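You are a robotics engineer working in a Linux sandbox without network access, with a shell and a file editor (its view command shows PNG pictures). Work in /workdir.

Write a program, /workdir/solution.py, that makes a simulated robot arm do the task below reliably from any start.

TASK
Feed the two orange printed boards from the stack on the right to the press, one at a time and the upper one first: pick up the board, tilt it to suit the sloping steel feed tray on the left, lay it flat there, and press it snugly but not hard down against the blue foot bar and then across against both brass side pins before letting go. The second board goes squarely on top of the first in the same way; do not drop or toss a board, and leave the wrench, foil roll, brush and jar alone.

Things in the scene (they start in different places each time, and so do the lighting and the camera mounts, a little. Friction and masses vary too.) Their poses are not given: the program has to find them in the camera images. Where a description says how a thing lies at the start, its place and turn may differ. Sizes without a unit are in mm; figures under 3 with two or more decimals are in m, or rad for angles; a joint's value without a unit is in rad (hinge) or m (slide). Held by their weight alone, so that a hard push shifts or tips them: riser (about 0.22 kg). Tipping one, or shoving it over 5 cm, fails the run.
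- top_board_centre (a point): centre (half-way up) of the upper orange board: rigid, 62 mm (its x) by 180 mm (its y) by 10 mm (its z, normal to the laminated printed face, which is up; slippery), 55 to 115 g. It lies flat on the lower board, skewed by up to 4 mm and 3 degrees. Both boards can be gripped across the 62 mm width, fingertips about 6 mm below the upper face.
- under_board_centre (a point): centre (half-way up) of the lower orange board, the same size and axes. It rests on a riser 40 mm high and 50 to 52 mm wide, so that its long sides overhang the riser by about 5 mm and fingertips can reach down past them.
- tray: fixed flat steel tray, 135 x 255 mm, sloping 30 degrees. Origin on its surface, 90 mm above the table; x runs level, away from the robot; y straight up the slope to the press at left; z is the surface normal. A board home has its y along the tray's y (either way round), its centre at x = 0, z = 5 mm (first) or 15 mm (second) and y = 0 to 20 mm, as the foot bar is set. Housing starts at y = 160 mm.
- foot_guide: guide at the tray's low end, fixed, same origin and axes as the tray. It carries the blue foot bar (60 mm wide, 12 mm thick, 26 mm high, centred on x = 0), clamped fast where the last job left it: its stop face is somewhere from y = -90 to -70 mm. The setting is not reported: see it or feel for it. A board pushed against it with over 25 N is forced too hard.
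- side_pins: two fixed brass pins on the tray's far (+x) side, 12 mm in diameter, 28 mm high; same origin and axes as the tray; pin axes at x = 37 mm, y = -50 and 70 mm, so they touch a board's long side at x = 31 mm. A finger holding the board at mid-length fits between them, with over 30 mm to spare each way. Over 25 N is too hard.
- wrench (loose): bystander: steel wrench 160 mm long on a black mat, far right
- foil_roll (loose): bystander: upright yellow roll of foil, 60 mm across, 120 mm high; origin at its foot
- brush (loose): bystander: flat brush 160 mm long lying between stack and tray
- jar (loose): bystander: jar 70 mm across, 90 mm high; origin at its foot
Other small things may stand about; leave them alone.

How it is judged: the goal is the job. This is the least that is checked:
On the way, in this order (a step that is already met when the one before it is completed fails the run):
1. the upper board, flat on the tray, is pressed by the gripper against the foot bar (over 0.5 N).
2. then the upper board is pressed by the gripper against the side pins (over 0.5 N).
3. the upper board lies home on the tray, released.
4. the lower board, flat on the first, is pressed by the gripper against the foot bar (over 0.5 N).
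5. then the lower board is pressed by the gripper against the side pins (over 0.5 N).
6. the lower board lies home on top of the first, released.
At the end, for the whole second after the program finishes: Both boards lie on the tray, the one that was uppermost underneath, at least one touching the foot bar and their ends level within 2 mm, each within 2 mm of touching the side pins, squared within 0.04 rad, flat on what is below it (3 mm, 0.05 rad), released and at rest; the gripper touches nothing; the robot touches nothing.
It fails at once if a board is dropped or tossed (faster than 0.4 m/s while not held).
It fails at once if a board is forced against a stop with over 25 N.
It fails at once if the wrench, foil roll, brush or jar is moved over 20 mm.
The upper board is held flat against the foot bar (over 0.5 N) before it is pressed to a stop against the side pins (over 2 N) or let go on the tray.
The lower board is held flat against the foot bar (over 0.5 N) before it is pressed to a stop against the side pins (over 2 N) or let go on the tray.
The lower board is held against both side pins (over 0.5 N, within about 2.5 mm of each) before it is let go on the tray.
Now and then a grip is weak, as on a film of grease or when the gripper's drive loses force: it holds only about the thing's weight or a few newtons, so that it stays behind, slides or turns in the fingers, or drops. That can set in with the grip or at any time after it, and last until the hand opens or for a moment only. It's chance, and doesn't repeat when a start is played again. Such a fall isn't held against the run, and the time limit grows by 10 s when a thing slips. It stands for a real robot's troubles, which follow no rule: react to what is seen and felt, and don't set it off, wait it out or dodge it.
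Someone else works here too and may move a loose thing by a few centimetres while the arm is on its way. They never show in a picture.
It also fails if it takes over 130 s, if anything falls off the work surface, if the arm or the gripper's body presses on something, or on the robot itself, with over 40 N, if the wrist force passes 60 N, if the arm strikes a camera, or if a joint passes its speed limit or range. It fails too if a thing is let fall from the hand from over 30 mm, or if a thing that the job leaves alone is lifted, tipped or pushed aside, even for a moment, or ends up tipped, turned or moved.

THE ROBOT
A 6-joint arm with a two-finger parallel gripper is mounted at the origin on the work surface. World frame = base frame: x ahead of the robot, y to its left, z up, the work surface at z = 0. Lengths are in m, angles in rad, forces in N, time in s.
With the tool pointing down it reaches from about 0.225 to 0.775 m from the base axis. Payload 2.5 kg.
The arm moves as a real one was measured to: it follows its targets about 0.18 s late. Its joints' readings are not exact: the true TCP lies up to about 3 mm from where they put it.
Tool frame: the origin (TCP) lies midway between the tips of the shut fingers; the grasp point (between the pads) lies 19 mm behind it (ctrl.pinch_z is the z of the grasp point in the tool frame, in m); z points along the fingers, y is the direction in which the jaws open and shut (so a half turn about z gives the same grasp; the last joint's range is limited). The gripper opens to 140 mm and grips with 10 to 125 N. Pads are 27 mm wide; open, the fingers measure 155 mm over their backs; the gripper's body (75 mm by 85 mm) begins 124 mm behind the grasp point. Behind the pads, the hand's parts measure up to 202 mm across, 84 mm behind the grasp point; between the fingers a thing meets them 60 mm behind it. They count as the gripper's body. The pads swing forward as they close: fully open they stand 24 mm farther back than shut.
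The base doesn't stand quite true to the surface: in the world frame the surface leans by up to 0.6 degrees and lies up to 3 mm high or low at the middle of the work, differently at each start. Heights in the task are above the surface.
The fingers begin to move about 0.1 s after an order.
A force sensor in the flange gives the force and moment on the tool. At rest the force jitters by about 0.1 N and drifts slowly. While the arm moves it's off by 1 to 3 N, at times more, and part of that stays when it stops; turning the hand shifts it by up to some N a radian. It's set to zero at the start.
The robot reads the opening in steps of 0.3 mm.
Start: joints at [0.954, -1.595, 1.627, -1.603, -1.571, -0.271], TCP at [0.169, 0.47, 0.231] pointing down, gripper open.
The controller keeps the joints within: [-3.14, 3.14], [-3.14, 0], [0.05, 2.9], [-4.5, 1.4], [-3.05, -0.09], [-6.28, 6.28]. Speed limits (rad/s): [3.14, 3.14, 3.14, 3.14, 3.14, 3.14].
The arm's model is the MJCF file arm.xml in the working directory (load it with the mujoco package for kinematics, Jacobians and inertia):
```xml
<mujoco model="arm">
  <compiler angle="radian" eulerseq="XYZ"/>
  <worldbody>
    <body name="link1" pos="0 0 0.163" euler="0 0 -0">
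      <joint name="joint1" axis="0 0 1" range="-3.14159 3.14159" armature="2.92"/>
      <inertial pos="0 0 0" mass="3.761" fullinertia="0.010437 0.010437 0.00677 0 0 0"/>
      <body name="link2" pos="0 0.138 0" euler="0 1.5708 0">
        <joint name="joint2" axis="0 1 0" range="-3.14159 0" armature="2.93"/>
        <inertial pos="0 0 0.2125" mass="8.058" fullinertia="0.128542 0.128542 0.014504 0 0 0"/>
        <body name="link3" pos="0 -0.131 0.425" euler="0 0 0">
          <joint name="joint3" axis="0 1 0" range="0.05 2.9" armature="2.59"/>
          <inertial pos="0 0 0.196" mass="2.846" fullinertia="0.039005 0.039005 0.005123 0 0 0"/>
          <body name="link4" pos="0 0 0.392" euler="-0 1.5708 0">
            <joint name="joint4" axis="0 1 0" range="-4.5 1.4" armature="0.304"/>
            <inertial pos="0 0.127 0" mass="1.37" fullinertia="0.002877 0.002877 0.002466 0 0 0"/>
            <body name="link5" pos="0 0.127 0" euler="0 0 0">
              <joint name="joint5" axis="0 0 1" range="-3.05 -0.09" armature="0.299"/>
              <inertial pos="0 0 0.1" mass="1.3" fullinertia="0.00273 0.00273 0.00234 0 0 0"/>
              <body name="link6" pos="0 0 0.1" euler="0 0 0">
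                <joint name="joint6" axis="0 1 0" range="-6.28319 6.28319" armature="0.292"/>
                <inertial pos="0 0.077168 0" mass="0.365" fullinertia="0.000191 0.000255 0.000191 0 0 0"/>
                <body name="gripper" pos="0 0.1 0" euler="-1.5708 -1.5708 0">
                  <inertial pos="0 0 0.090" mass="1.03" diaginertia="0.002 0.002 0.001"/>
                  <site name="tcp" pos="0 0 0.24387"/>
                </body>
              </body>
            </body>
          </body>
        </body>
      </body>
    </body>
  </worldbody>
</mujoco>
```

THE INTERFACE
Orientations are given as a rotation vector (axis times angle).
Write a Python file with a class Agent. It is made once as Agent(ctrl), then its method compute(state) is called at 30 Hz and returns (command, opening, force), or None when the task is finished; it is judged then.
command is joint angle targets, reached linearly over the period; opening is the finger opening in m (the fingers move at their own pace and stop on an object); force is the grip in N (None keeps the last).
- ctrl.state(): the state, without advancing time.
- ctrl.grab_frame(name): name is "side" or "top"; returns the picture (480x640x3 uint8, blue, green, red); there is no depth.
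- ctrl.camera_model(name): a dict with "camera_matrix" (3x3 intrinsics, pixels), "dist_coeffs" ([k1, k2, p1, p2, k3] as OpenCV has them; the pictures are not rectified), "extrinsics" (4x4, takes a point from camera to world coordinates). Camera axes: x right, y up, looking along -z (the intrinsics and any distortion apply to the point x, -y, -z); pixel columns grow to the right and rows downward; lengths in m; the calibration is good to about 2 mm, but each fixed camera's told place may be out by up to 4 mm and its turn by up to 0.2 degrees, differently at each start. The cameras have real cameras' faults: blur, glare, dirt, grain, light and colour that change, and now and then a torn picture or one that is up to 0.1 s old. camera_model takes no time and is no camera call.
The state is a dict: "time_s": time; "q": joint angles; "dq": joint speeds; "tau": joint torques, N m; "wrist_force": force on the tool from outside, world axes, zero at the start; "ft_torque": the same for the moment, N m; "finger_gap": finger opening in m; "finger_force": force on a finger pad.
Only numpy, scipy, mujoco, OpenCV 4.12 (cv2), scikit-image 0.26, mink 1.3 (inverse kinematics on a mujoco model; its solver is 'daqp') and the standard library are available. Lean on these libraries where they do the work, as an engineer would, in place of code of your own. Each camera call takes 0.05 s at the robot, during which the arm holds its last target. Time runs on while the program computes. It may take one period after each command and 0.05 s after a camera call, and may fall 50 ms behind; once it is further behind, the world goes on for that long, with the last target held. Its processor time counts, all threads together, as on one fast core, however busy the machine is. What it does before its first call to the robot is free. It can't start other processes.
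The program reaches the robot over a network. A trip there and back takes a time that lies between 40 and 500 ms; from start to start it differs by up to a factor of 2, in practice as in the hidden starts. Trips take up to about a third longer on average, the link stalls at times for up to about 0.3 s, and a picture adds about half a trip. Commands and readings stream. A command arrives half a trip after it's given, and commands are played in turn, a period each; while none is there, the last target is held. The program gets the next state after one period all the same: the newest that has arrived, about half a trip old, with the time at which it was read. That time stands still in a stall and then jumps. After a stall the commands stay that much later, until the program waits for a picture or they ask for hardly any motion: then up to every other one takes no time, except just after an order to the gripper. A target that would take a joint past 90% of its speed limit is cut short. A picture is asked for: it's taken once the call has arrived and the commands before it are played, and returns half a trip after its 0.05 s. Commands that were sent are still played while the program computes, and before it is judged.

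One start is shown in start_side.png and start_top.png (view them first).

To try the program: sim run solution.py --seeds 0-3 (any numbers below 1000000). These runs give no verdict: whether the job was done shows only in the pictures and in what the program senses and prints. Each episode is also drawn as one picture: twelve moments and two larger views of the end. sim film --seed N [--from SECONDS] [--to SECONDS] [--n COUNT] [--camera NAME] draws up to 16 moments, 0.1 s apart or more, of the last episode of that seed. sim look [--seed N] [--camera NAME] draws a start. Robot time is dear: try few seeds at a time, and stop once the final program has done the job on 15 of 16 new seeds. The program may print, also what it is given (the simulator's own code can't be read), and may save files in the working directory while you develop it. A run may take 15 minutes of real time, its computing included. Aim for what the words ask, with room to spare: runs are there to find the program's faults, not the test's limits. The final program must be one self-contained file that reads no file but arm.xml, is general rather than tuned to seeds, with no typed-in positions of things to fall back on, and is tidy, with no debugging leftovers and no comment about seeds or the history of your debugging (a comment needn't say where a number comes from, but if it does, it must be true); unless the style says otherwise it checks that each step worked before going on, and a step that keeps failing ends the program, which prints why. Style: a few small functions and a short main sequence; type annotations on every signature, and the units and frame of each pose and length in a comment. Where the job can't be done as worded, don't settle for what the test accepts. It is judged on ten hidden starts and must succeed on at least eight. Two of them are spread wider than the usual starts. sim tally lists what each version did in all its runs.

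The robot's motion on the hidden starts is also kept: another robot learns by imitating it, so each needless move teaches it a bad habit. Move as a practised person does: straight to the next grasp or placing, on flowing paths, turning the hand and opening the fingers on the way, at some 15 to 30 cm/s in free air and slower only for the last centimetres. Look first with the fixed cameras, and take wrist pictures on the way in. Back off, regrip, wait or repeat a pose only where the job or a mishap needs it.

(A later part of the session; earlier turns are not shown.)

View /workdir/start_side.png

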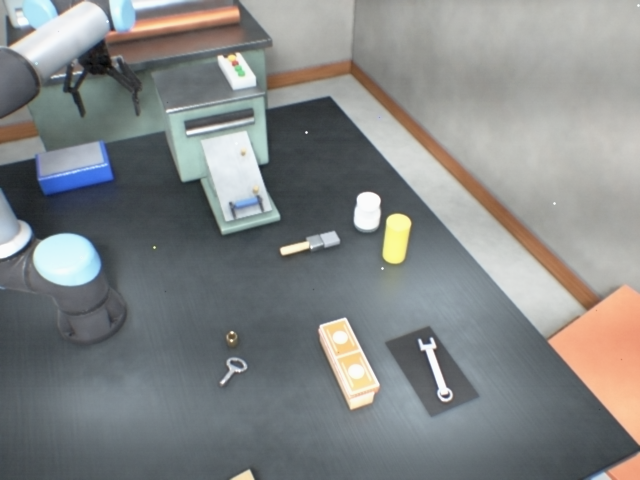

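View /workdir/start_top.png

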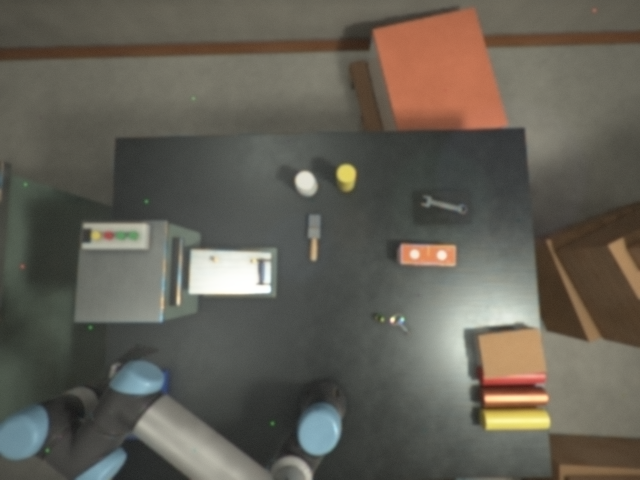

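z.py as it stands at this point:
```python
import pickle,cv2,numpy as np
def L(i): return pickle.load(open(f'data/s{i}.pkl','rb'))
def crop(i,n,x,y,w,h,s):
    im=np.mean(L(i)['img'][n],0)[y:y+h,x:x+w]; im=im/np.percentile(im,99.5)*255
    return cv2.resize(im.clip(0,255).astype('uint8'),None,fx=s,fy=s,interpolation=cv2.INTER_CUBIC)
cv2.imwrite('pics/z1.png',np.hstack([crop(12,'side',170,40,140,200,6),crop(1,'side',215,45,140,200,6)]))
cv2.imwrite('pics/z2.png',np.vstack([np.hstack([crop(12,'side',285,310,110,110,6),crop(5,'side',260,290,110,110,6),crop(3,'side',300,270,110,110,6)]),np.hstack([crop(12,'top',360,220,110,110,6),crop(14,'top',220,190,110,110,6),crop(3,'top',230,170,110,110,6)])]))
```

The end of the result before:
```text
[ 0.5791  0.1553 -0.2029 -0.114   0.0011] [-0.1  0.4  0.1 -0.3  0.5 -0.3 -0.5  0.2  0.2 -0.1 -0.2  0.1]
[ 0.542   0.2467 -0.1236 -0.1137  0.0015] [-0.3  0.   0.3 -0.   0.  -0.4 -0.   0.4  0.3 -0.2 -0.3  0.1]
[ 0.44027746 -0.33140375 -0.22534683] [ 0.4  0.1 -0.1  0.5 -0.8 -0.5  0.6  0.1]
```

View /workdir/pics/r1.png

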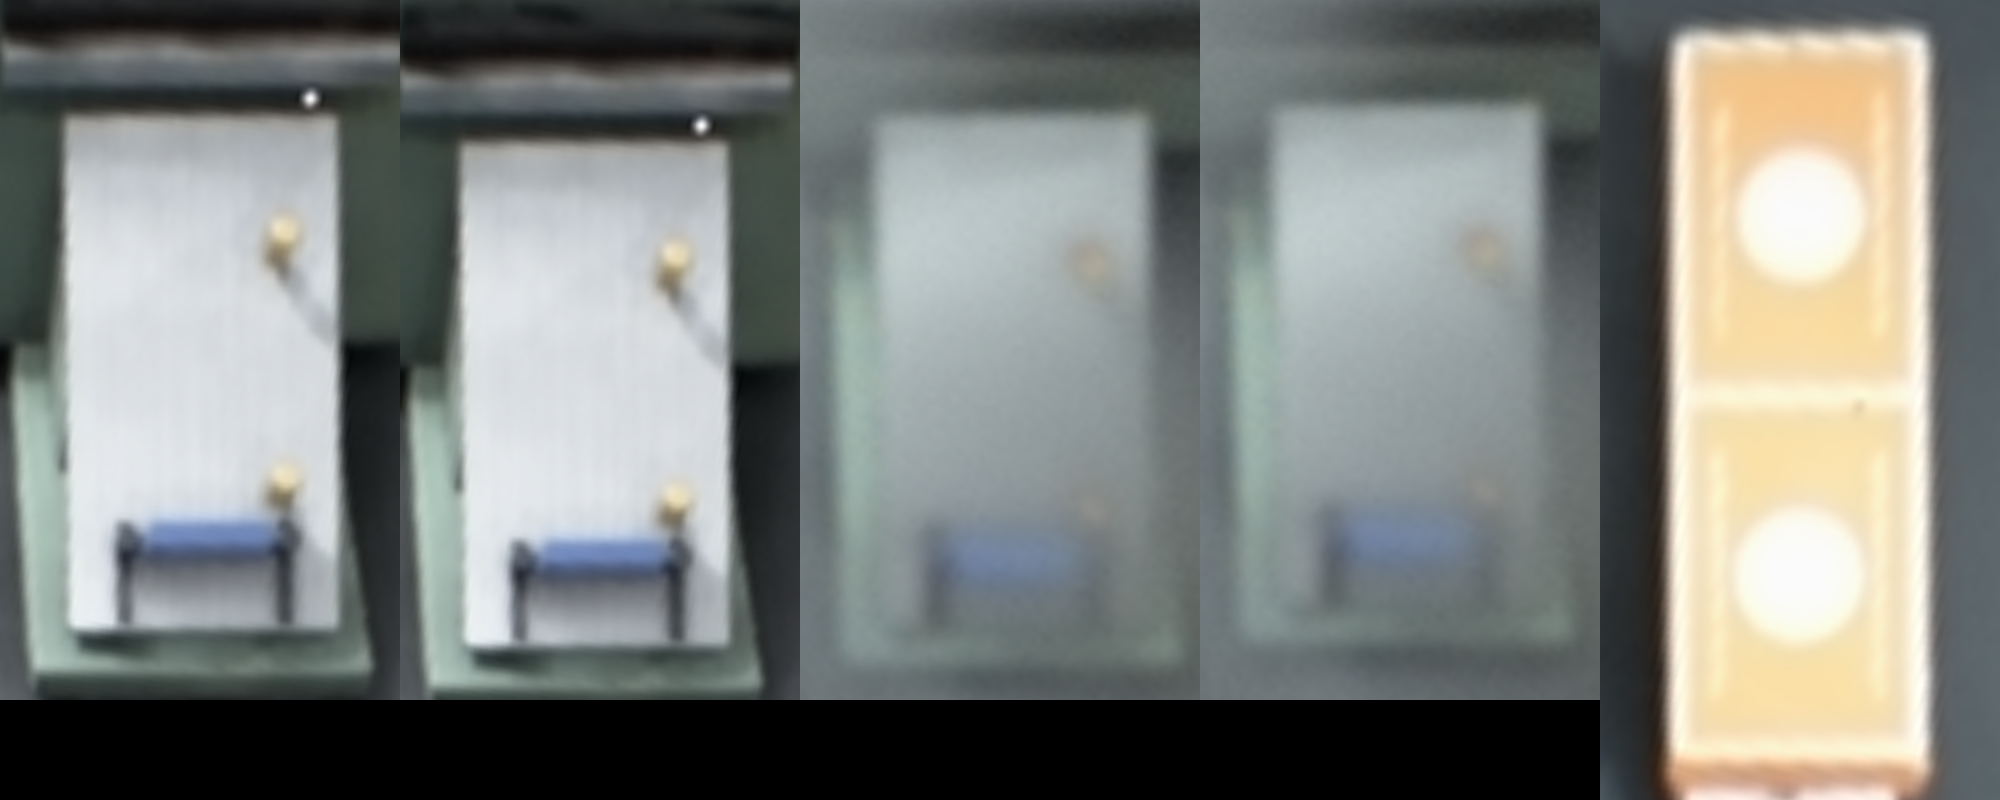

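```bash
cd /workdir; cat > vis.py <<'E'
from __future__ import annotations

import itertools
from dataclasses import dataclass
from typing import Any, Callable, Generator

import cv2
import mujoco
import numpy as np
from scipy.optimize import minimize
from scipy.spatial.transform import Rotation

cv2.setNumThreads(1)
Array = np.ndarray

# Lengths are in m, angles in rad, forces in N and times in s. A pose is a 4x4 matrix that takes
# points from the thing's own frame to the world frame, unless its comment names another.
BOARD_W, BOARD_L, BOARD_T = 0.062, 0.180, 0.010  # board frame x, y, z
RISER_H = 0.040                                  # above the table
TRAY_H, TRAY_SLOPE = 0.090, np.pi / 6            # origin above the table; slope about its x
BAR_W, BAR_T, BAR_H = 0.060, 0.012, 0.026        # tray frame x, y, z
PIN_X, PIN_YS, PIN_R, PIN_H = 0.037, (-0.050, 0.070), 0.006, 0.028  # tray frame
TRAY_X, TRAY_Y0, TRAY_Y1 = 0.0675, -0.115, 0.140  # tray frame; its ends as measured in pictures
DISC_Y, DISC_R = 0.045, 0.0155                   # printed discs, board frame, measured in pictures


# ---------------------------------------------------------------- geometry

def pose(xyz: Any = (0, 0, 0), rotvec: Any = (0, 0, 0)) -> Array:
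    """Pose from a position (m) and a rotation vector (rad), both in the parent frame."""
    out = np.eye(4)
    out[:3, :3], out[:3, 3] = cv2.Rodrigues(np.array(rotvec, float))[0], xyz
    return out


def rotvec_of(matrix: Array) -> Array:
    """Rotation vector (rad) of a pose or a rotation matrix."""
    return Rotation.from_matrix(matrix[:3, :3]).as_rotvec()


def apply(frame: Array, points: Any) -> Array:
    """Points (m) given in `frame`, in that frame's parent."""
    return np.asarray(points) @ frame[:3, :3].T + frame[:3, 3]


def tray_pose(x: float, y: float, yaw: float) -> Array:
    """Tray frame from the world x, y (m) of its origin and its turn about the vertical (rad)."""
    return pose((x, y, TRAY_H), (0, 0, yaw)) @ pose(rotvec=(TRAY_SLOPE, 0, 0))


# ---------------------------------------------------------------- vision

def line(start: Any, end: Any, count: int) -> Array:
    """Edge model of a line: (count, 2, 3) pairs of close points along it (m, the thing's frame)."""
    points = np.linspace(start, end, count + 2)[1:-1]
    return np.stack([points, points + 0.01 * np.subtract(end, start)], 1)


def ring(centre: Any, radius: float, count: int) -> Array:
    """Edge model of a circle in the thing's xy plane (m, the thing's frame)."""
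    turn = np.linspace(0, 2 * np.pi, count, endpoint=False)[:, None] + [-0.03, 0.03]
    return np.asarray(centre) + radius * np.stack([np.cos(turn), np.sin(turn), 0 * turn], -1)


def outline(x: float, y0: float, y1: float, z: float, across: int, along: int) -> Array:
    """Edge model of the rectangle from -x to x and y0 to y1 at height z (m, the thing's frame)."""
    return np.concatenate([line((s * x, y0, z), (s * x, y1, z), along) for s in (-1, 1)]
                          + [line((-x, y, z), (x, y, z), across) for y in (y0, y1)])


TRAY_EDGES = np.concatenate([outline(TRAY_X, TRAY_Y0, TRAY_Y1, 0, 16, 30)]
                            + [ring((PIN_X, y, PIN_H), PIN_R, 4) for y in PIN_YS])
# The board's frame has its origin at the middle of the upper face.
BOARD_EDGES = np.concatenate([outline(BOARD_W / 2, -BOARD_L / 2, BOARD_L / 2, 0, 8, 20)]
                             + [ring((0, y, 0), DISC_R, 20) for y in (-DISC_Y, DISC_Y)])


class View:
    """One camera picture with its calibration, to be compared with models in the world frame."""

    def __init__(self, picture: Array, camera: dict[str, Array]) -> None:
        self.camera = camera
        self.image = cv2.medianBlur(picture, 3).astype(np.float32)
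        self.level = cv2.blur(self.image.mean(2), (41, 41)) + 8.0  # local brightness
        self.fine, self.coarse = (self.structure(picture, sigma) for sigma in (0.8, 2.0))

    def structure(self, picture: Array, sigma: float) -> Array:
        """Colour structure tensor (xx, xy, yy) at a blur of sigma pixels, evened for contrast."""
        smooth = cv2.GaussianBlur(picture.astype(np.float32), (0, 0), sigma)
        gx, gy = (cv2.Sobel(smooth, cv2.CV_32F, *d, scale=sigma / 8) for d in ((1, 0), (0, 1)))
        tensor = cv2.merge([cv2.transform(a * b, np.ones((1, 3))) for a, b in
                            ((gx, gx), (gx, gy), (gy, gy))])
        near = cv2.GaussianBlur(tensor[..., 0] + tensor[..., 2], (0, 0), 2 + 1.5 * sigma)
        return tensor / (near + (0.03 * self.level) ** 2)[..., None]

    def project(self, points: Array) -> Array:
        """Pixels (column, row) of world points (m); these cameras have no distortion."""
        local = apply(np.linalg.inv(self.camera["extrinsics"]), points) * (1, -1, -1)
        return (local / local[..., 2:]) @ self.camera["camera_matrix"][:2].T

    def sample(self, image: Array, points: Array) -> Array:
        """Values of `image` at a two-dimensional grid of world points (m)."""
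        return cv2.remap(image, self.project(points).astype(np.float32), None, cv2.INTER_LINEAR)

    def match(self, edges: Array, coarse: bool = False) -> Array:
        """How well each of (n, m, 2, 3) world-frame edge models lies on edges in the picture."""
        pixels = self.project(edges).astype(np.float32)
        tangent = pixels[:, :, 1] - pixels[:, :, 0]
        tx, ty = np.moveaxis(tangent / np.linalg.norm(tangent, axis=-1, keepdims=True), -1, 0)
        found = cv2.remap(self.coarse if coarse else self.fine, pixels.mean(2), None, cv2.INTER_CUBIC)
        xx, xy, yy = np.moveaxis(found, -1, 0)
        along = xx * tx * tx + 2 * xy * tx * ty + yy * ty * ty
        return (np.sqrt(np.abs(xx + yy - along)) - np.sqrt(np.abs(along))).mean(1)

    def tint(self, weights: tuple[float, float, float]) -> Array:
        """A weighted sum of blue, green and red, as a share of the local brightness."""
        return cv2.transform(self.image, np.array([weights])) / self.level


def placed(edges: Array, plane: Array, places: Array) -> Array:
    """World-frame copies of an edge model at (n, 3) places: x, y (m), yaw (rad) in `plane`."""
    x, y, yaw = (places[:, i, None, None] for i in range(3))
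    cos, sin = np.cos(yaw), np.sin(yaw)
    return apply(plane, np.stack([x + cos * edges[..., 0] - sin * edges[..., 1],
                                  y + sin * edges[..., 0] + cos * edges[..., 1],
                                  0 * x + edges[..., 2]], -1))


def lattice(step: float, turn: float, reach: int) -> Array:
    """Offsets x, y (m), yaw (rad) of up to `reach` steps each way."""
    return np.array(list(itertools.product(range(-reach, reach + 1), repeat=3))) * (step, step, turn)


def fit(view: View, edges: Array, plane: Array, guess: Array) -> tuple[Array, float]:
    """The place (x, y, yaw in `plane`) near `guess` where the model matches best, and its score."""
    for step, reach in ((0.004, 2), (0.002, 2), (0.001, 1), (0.0005, 1), (0.0005, 1), (0.00025, 1)):
        places = guess + lattice(step, 8 * step, reach)
        scores = view.match(placed(edges, plane, places), coarse=step > 0.003)
        guess = places[scores.argmax()]
    return guess, float(scores.max())


def ground(height: float) -> Array:
    """World points (m) every 4 mm on a level plane that spans the arm's reach."""
    x, y = np.meshgrid(np.arange(0.15, 0.85, 0.004), np.arange(-0.60, 0.60, 0.004))
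    return np.stack([x, y, np.full_like(x, height)], -1)


def peaks(response: Array, count: int) -> list[tuple[int, int]]:
    """Rows and columns of the highest local maxima."""
    rows, columns = np.nonzero(response == cv2.dilate(response, np.ones((15, 15))))
    return [(rows[i], columns[i]) for i in np.argsort(-response[rows, columns])[:count]]


def fuse(views: list[View], plane: Array, fits: list[tuple[Array, float]], centre: Any) -> Array:
    """Mean of the cameras' places (x, y, yaw in `plane`), each trusted across its line of sight."""
    total, weighted = np.zeros((3, 3)), np.zeros(3)
    for view, (place, score) in zip(views, fits):
        ray = apply(np.linalg.inv(plane), view.camera["extrinsics"][:3, 3]) - (*place[:2], centre)
        slant, span = ray[:2] / ray[2], np.linalg.norm(ray)
        spread = np.zeros((3, 3))
        spread[:2, :2] = 0.003 ** 2 * (np.eye(2) + 2 * np.outer(slant, slant))
        spread[2, 2] = (2 * span / view.camera["camera_matrix"][0, 0]) ** 2
        weight = np.linalg.inv(spread) * max(score, 0.01) ** 2
        total, weighted = total + weight, weighted + weight @ place
    return np.linalg.solve(total, weighted)


def find_tray(views: list[View]) -> tuple[Array, float] | None:
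    """The tray's pose and the y of the bar's stop face (m, tray frame), or None if not seen."""
    slope = tray_pose(0, 0, 0)
    edges, bar = apply(slope, TRAY_EDGES), apply(slope, (0, -0.086, BAR_H))
    grid, guesses = ground(bar[2]), []
    for view in views:
        blue = view.sample(view.tint((1, -0.5, -0.5)), grid)
        blob = cv2.blur(blue, (11, 3)) - cv2.blur(blue, (21, 15))
        for spot, yaw, slide in itertools.product(peaks(blob, 6), np.arange(-0.6, 0.61, 0.03),
                                                  np.arange(-0.015, 0.016, 0.005)):
            back = (slide - bar[1]) * np.array([-np.sin(yaw), np.cos(yaw)])
            guesses.append((*(grid[spot][:2] + back), yaw))
    models = placed(edges[::2], np.eye(4), np.array(guesses))
    guess = np.array(guesses[np.argmax(sum(view.match(models, coarse=True) for view in views))])
    fits = [fit(view, edges, np.eye(4), guess) for view in views]
    print('tray',[(f[0].round(4),round(f[1],2)) for f in fits]) #DBG
    if max(score for _, score in fits) < 0.6:
        return None
    stops = np.arange(-0.092, -0.068, 0.0005)
    bars = np.array([outline(BAR_W / 2, y - BAR_T, y, BAR_H, 10, 0)[10:] for y in stops])
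    strip = np.stack(np.meshgrid(np.linspace(-0.02, 0.02, 9), np.arange(-0.11, -0.05, 0.0005), [BAR_H]), -1)[:, :, 0]
    side = views[0]
    blue = side.sample(side.tint((1, -0.5, -0.5)), apply(tray_pose(*fits[0][0]), strip)).mean(1)
    stop = strip[np.argmin(np.gradient(cv2.GaussianBlur(blue, (0, 0), 3).ravel())), 0, 1]
    return tray_pose(*fuse(views, np.eye(4), fits, TRAY_H)), float(np.clip(stop, -0.09, -0.07))


def find_board(views: list[View], height: float) -> tuple[Array, float]:
    """The best match for a level board whose upper face is `height` (m) above the table."""
    grid, plane = ground(height), pose((0, 0, height))
    orange = sum(view.sample(view.tint((-1, 0, 1)), grid) for view in views)
    shape = np.zeros((61, 61), np.float32)
    shape[8:53, 23:38] = 1
    yaws = np.arange(-np.pi / 2, np.pi / 2, np.pi / 24)
    maps = []
    for yaw in yaws:
        kernel = cv2.warpAffine(shape, cv2.getRotationMatrix2D((30, 30), -np.degrees(yaw), 1), (61, 61))
        halo = cv2.dilate(kernel, np.ones((9, 9))) - kernel
        maps.append(cv2.filter2D(orange, -1, kernel / kernel.sum() - halo / halo.sum()))
    results = []
    for spot in peaks(np.max(maps, 0), 3):
        places = (*grid[spot][:2], yaws[np.argmax([m[spot] for m in maps])]) + lattice(0.005, 0.04, 3)
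        models = placed(BOARD_EDGES[::2], plane, places)
        guess = places[np.argmax(sum(view.match(models, coarse=True) for view in views))]
        results.append([fit(view, BOARD_EDGES, plane, guess) for view in views])
    fits = max(results, key=lambda fits: sum(score for _, score in fits))
    print('board',[(f[0].round(4),round(f[1],2)) for f in fits],[round(sum(s for _,s in f),2) for f in results]) #DBG
    return fuse(views, plane, fits, 0), max(score for _, score in fits)
E
cat > tv.py <<'E'
import pickle,time,sys
from vis import *
np.set_printoptions(suppress=True,linewidth=200)
tiles=[]
for i in range(16):
    d=pickle.load(open(f'data/s{i}.pkl','rb'))
    for k in range(2):
        t=time.process_time()
        V=[View(d['img'][n][k],d['cam'][n]) for n in('side','top')];t1=time.process_time()
        T,stop=find_tray(V);t2=time.process_time()
        b,s=find_board(V,.06)
        print(i,k,'stop',round(stop,4),np.round([t1-t,t2-t1,time.process_time()-t2],2))
    row=[]
    for v,n in zip(V,('side','top')):
        for F,E in((T,np.concatenate([TRAY_EDGES,line((-.03,stop,BAR_H),(.03,stop,BAR_H),8)])),(pose((b[0],b[1],.06),(0,0,b[2])),BOARD_EDGES)):
            p=v.project(apply(F,E[:,0]));c=(p.mean(0)-60).astype(int)
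            im=d['img'][n][1][c[1]:c[1]+120,c[0]:c[0]+120].astype(float);im=cv2.resize((im/im.max()*255).astype('uint8'),None,fx=2,fy=2)
            for q in (p-c+.5)*2: im[int(q[1]),int(q[0])]=(255,0,255)
            row.append(im)
    tiles.append(np.hstack(row))
cv2.imwrite('pics/tv.png',np.vstack([np.hstack(tiles[j:j+2]) for j in range(0,16,2)]))
E
python tv.py
```

View /workdir/pics/tv.png

```text
tray [(array([0.441 , 0.2669, 0.176 ]), 1.44), (array([0.436 , 0.2779, 0.164 ]), 0.84)]
board [(array([ 0.576 , -0.2045, -0.06  ]), 1.61), (array([ 0.572 , -0.1957, -0.06  ]), 1.28)] [0.85, 2.89, 0.46]
0 0 stop -0.0845 [0.05 0.2  0.18]
tray [(array([0.441 , 0.2669, 0.176 ]), 1.44), (array([0.4363, 0.2779, 0.162 ]), 0.85)]
board [(array([ 0.576 , -0.2045, -0.06  ]), 1.61), (array([ 0.572 , -0.1955, -0.06  ]), 1.28)] [0.85, 2.9, 0.47]
0 1 stop -0.084 [0.04 0.18 0.18]
tray [(array([ 0.5809,  0.1564, -0.192 ]), 1.49), (array([ 0.5881,  0.1569, -0.182 ]), 0.8)]
board [(array([ 0.5685, -0.2252,  0.0809]), 1.49), (array([ 0.573 , -0.224 ,  0.0829]), 1.2)] [0.83, 2.69, 1.23]
1 0 stop -0.071 [0.04 0.19 0.18]
tray [(array([ 0.5806,  0.1561, -0.192 ]), 1.49), (array([ 0.5881,  0.1569, -0.184 ]), 0.81)]
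board [(array([ 0.5685, -0.2252,  0.0809]), 1.46), (array([ 0.573 , -0.224 ,  0.0829]), 1.2)] [0.83, 2.65, 1.22]
1 1 stop -0.0705 [0.04 0.18 0.18]
tray [(array([ 0.5378,  0.2286, -0.158 ]), 1.36), (array([ 0.5351,  0.2248, -0.164 ]), 0.93)]
board [(array([ 0.629 , -0.1577, -0.2698]), 1.58), (array([ 0.6265, -0.1607, -0.2678]), 1.27)] [2.85, 0.59, 0.57]
2 0 stop -0.0785 [0.04 0.19 0.18]
tray [(array([ 0.5378,  0.2286, -0.158 ]), 1.36), (array([ 0.5351,  0.2256, -0.168 ]), 0.96)]
board [(array([ 0.629 , -0.1577, -0.2718]), 1.62), (array([ 0.6265, -0.1605, -0.2678]), 1.27)] [2.89, 0.61, 0.57]
2 1 stop -0.0785 [0.04 0.18 0.18]
tray [(array([0.5598, 0.1189, 0.042 ]), 1.38), (array([0.5606, 0.1232, 0.042 ]), 0.79)]
board [(array([ 0.5193, -0.2815, -0.1769]), 1.3), (array([ 0.521 , -0.2792, -0.1569]), 1.13)] [2.43, 0.58, 0.55]
3 0 stop -0.075 [0.04 0.19 0.18]
tray [(array([0.5597, 0.1189, 0.042 ]), 1.38), (array([0.5609, 0.1232, 0.044 ]), 0.78)]
board [(array([ 0.5193, -0.2812, -0.1749]), 1.29), (array([ 0.521 , -0.2792, -0.1569]), 1.14)] [2.43, 0.6, 0.58]
3 1 stop -0.075 [0.04 0.19 0.18]
tray [(array([ 0.6565,  0.1462, -0.168 ]), 1.54), (array([ 0.66  ,  0.1487, -0.156 ]), 1.04)]
board [(array([ 0.534 , -0.298 , -0.2058]), 1.54), (array([ 0.5348, -0.2947, -0.2098]), 1.24)] [0.79, 2.78, 1.25]
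4 0 stop -0.0715 [0.04 0.18 0.18]
tray [(array([ 0.6565,  0.1464, -0.172 ]), 1.55), (array([ 0.6598,  0.1484, -0.154 ]), 1.04)]
board [(array([ 0.534 , -0.298 , -0.2058]), 1.53), (array([ 0.535 , -0.2947, -0.2098]), 1.26)] [0.78, 2.79, 1.24]
4 1 stop -0.071 [0.04 0.18 0.18]
tray [(array([ 0.536 ,  0.1707, -0.078 ]), 1.3), (array([ 0.5365,  0.1662, -0.09  ]), 0.9)]
board [(array([ 0.412 , -0.2667, -0.2438]), 0.85), (array([ 0.4128, -0.2652, -0.2518]), 1.31)] [0.85, 2.16, 1.21]
5 0 stop -0.074 [0.04 0.19 0.19]
tray [(array([ 0.536 ,  0.1707, -0.078 ]), 1.23), (array([ 0.5365,  0.1662, -0.09  ]), 0.9)]
board [(array([ 0.4123, -0.2667, -0.2358]), 0.72), (array([ 0.4128, -0.2652, -0.2518]), 1.31)] [0.86, 2.03, 1.15]
5 1 stop -0.0745 [0.04 0.18 0.19]
tray [(array([ 0.5055,  0.3067, -0.058 ]), 1.34), (array([ 0.5003,  0.3005, -0.052 ]), 1.05)]
board [(array([ 0.571, -0.19 , -0.056]), 1.04), (array([ 0.5648, -0.196 , -0.056 ]), 1.21)] [0.69, 2.25, 1.06]
6 0 stop -0.0725 [0.04 0.18 0.18]
tray [(array([ 0.5055,  0.3069, -0.058 ]), 1.37), (array([ 0.5002,  0.3004, -0.048 ]), 1.06)]
board [(array([ 0.571 , -0.1902, -0.0569]), 1.05), (array([ 0.565 , -0.1962, -0.0569]), 1.22)] [0.66, 2.27, 1.07]
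6 1 stop -0.0725 [0.04 0.18 0.18]
tray [(array([ 0.6418,  0.1822, -0.114 ]), 1.38), (array([ 0.6418,  0.1764, -0.108 ]), 1.0)]
board [(array([ 0.4365, -0.2135,  0.1878]), 1.42), (array([ 0.4395, -0.2152,  0.1898]), 1.19)] [2.61, 1.27, 0.48]
7 0 stop -0.0725 [0.04 0.18 0.18]
tray [(array([ 0.6418,  0.1822, -0.114 ]), 1.35), (array([ 0.6418,  0.1764, -0.108 ]), 1.0)]
board [(array([ 0.4365, -0.2135,  0.1858]), 1.35), (array([ 0.4395, -0.2152,  0.1898]), 1.2)] [2.55, 1.24, 1.24]
7 1 stop -0.0725 [0.03 0.18 0.18]
tray [(array([0.647 , 0.1691, 0.104 ]), 1.38), (array([0.6485, 0.1746, 0.11  ]), 1.07)]
board [(array([ 0.552 , -0.1855, -0.0889]), 0.94), (array([ 0.5525, -0.185 , -0.0969]), 1.26)] [2.19, 0.85, 1.1]
8 0 stop -0.083 [0.04 0.18 0.18]
tray [(array([0.647 , 0.1688, 0.106 ]), 1.38), (array([0.6488, 0.1751, 0.116 ]), 1.06)]
board [(array([ 0.552 , -0.1855, -0.0889]), 0.94), (array([ 0.5523, -0.185 , -0.0929]), 1.26)] [2.2, 0.76, 1.11]
8 1 stop -0.0825 [0.04 0.18 0.18]
tray [(array([0.6923, 0.1111, 0.114 ]), 1.55), (array([0.705 , 0.1136, 0.122 ]), 0.86)]
board [(array([ 0.47  , -0.2787,  0.2658]), 1.49), (array([ 0.4788, -0.2822,  0.2638]), 0.88)] [0.67, 2.37, 1.27]
9 0 stop -0.0775 [0.04 0.19 0.18]
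tray [(array([0.6921, 0.1111, 0.112 ]), 1.55), (array([0.7044, 0.1129, 0.12  ]), 0.88)]
board [(array([ 0.47  , -0.2787,  0.2658]), 1.39), (array([ 0.479 , -0.2817,  0.2578]), 0.87)] [0.67, 2.26, 1.25]
9 1 stop -0.078 [0.04 0.18 0.18]
tray [(array([ 0.5637,  0.2363, -0.14  ]), 1.49), (array([ 0.5702,  0.2298, -0.144 ]), 1.0)]
board [(array([ 0.4425, -0.3325,  0.2418]), 1.66), (array([ 0.4468, -0.3365,  0.2398]), 1.27)] [2.93, 0.72, 0.31]
10 0 stop -0.078 [0.04 0.19 0.2 ]
tray [(array([ 0.5637,  0.2363, -0.14  ]), 1.48), (array([ 0.5705,  0.2298, -0.146 ]), 0.99)]
board [(array([ 0.4425, -0.3325,  0.2418]), 1.66), (array([ 0.4468, -0.3362,  0.2398]), 1.26)] [2.92, 0.74, 0.32]
10 1 stop -0.0785 [0.04 0.18 0.18]
tray [(array([ 0.4401,  0.3149, -0.184 ]), 1.56), (array([ 0.4358,  0.3151, -0.182 ]), 1.18)]
board [(array([ 0.481 , -0.2632, -0.1798]), 1.28), (array([ 0.475 , -0.264 , -0.1998]), 1.0)] [0.84, 2.28, 1.11]
11 0 stop -0.073 [0.04 0.19 0.19]
tray [(array([ 0.4401,  0.3146, -0.184 ]), 1.58), (array([ 0.4358,  0.3154, -0.18  ]), 1.11)]
board [(array([ 0.481 , -0.2627, -0.1809]), 1.16), (array([ 0.4745, -0.264 , -0.1909]), 0.92)] [0.81, 2.09, 0.98]
11 1 stop -0.074 [0.04 0.19 0.19]
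tray [(array([ 0.5436,  0.2476, -0.124 ]), 1.54), (array([ 0.5434,  0.2504, -0.132 ]), 0.84)]
board [(array([ 0.4403, -0.3302, -0.2318]), 1.43), (array([ 0.4413, -0.331 , -0.2318]), 1.08)] [0.77, 2.5, 1.35]
12 0 stop -0.072 [0.04 0.18 0.19]
tray [(array([ 0.5436,  0.2476, -0.124 ]), 1.53), (array([ 0.5434,  0.2504, -0.132 ]), 0.83)]
board [(array([ 0.4405, -0.3302, -0.2298]), 1.51), (array([ 0.4413, -0.331 , -0.2318]), 1.07)] [0.8, 2.58, 1.38]
12 1 stop -0.0715 [0.04 0.19 0.19]
tray [(array([ 0.5426,  0.1534, -0.096 ]), 1.53), (array([ 0.5504,  0.1589, -0.104 ]), 0.84)]
board [(array([ 0.4978, -0.281 , -0.2938]), 1.67), (array([ 0.5058, -0.2765, -0.2958]), 1.29)] [2.96, 0.6, 0.43]
13 0 stop -0.079 [0.04 0.19 0.19]
tray [(array([ 0.5425,  0.1534, -0.098 ]), 1.53), (array([ 0.5485,  0.1594, -0.134 ]), 0.76)]
board [(array([ 0.4978, -0.281 , -0.2938]), 1.67), (array([ 0.506 , -0.2765, -0.2958]), 1.29)] [2.97, 0.6, 0.42]
13 1 stop -0.079 [0.04 0.19 0.19]
tray [(array([0.5054, 0.1252, 0.142 ]), 1.38), (array([0.5061, 0.1345, 0.146 ]), 1.21)]
board [(array([ 0.462 , -0.1367,  0.1189]), 1.15), (array([ 0.4618, -0.132 ,  0.1169]), 1.28)] [0.69, 2.43, 0.31]
14 0 stop -0.0745 [0.04 0.19 0.19]
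tray [(array([0.5054, 0.1252, 0.142 ]), 1.38), (array([0.5064, 0.1342, 0.148 ]), 1.2)]
board [(array([ 0.462 , -0.1367,  0.1189]), 1.15), (array([ 0.4618, -0.132 ,  0.1169]), 1.29)] [0.68, 2.44, 0.31]
14 1 stop -0.0745 [0.04 0.18 0.19]
tray [(array([ 0.5083,  0.1766, -0.188 ]), 1.49), (array([ 0.5126,  0.1828, -0.18  ]), 1.2)]
board [(array([ 0.473 , -0.286 , -0.0429]), 1.45), (array([ 0.4765, -0.2807, -0.0409]), 1.22)] [0.79, 2.66, 1.28]
15 0 stop -0.079 [0.04 0.18 0.2 ]
tray [(array([ 0.5083,  0.1766, -0.188 ]), 1.35), (array([ 0.5126,  0.1828, -0.18  ]), 1.2)]
board [(array([ 0.473 , -0.286 , -0.0429]), 1.26), (array([ 0.4765, -0.2805, -0.0429]), 1.22)] [0.82, 2.47, 1.24]
15 1 stop -0.08 [0.04 0.18 0.19]
```

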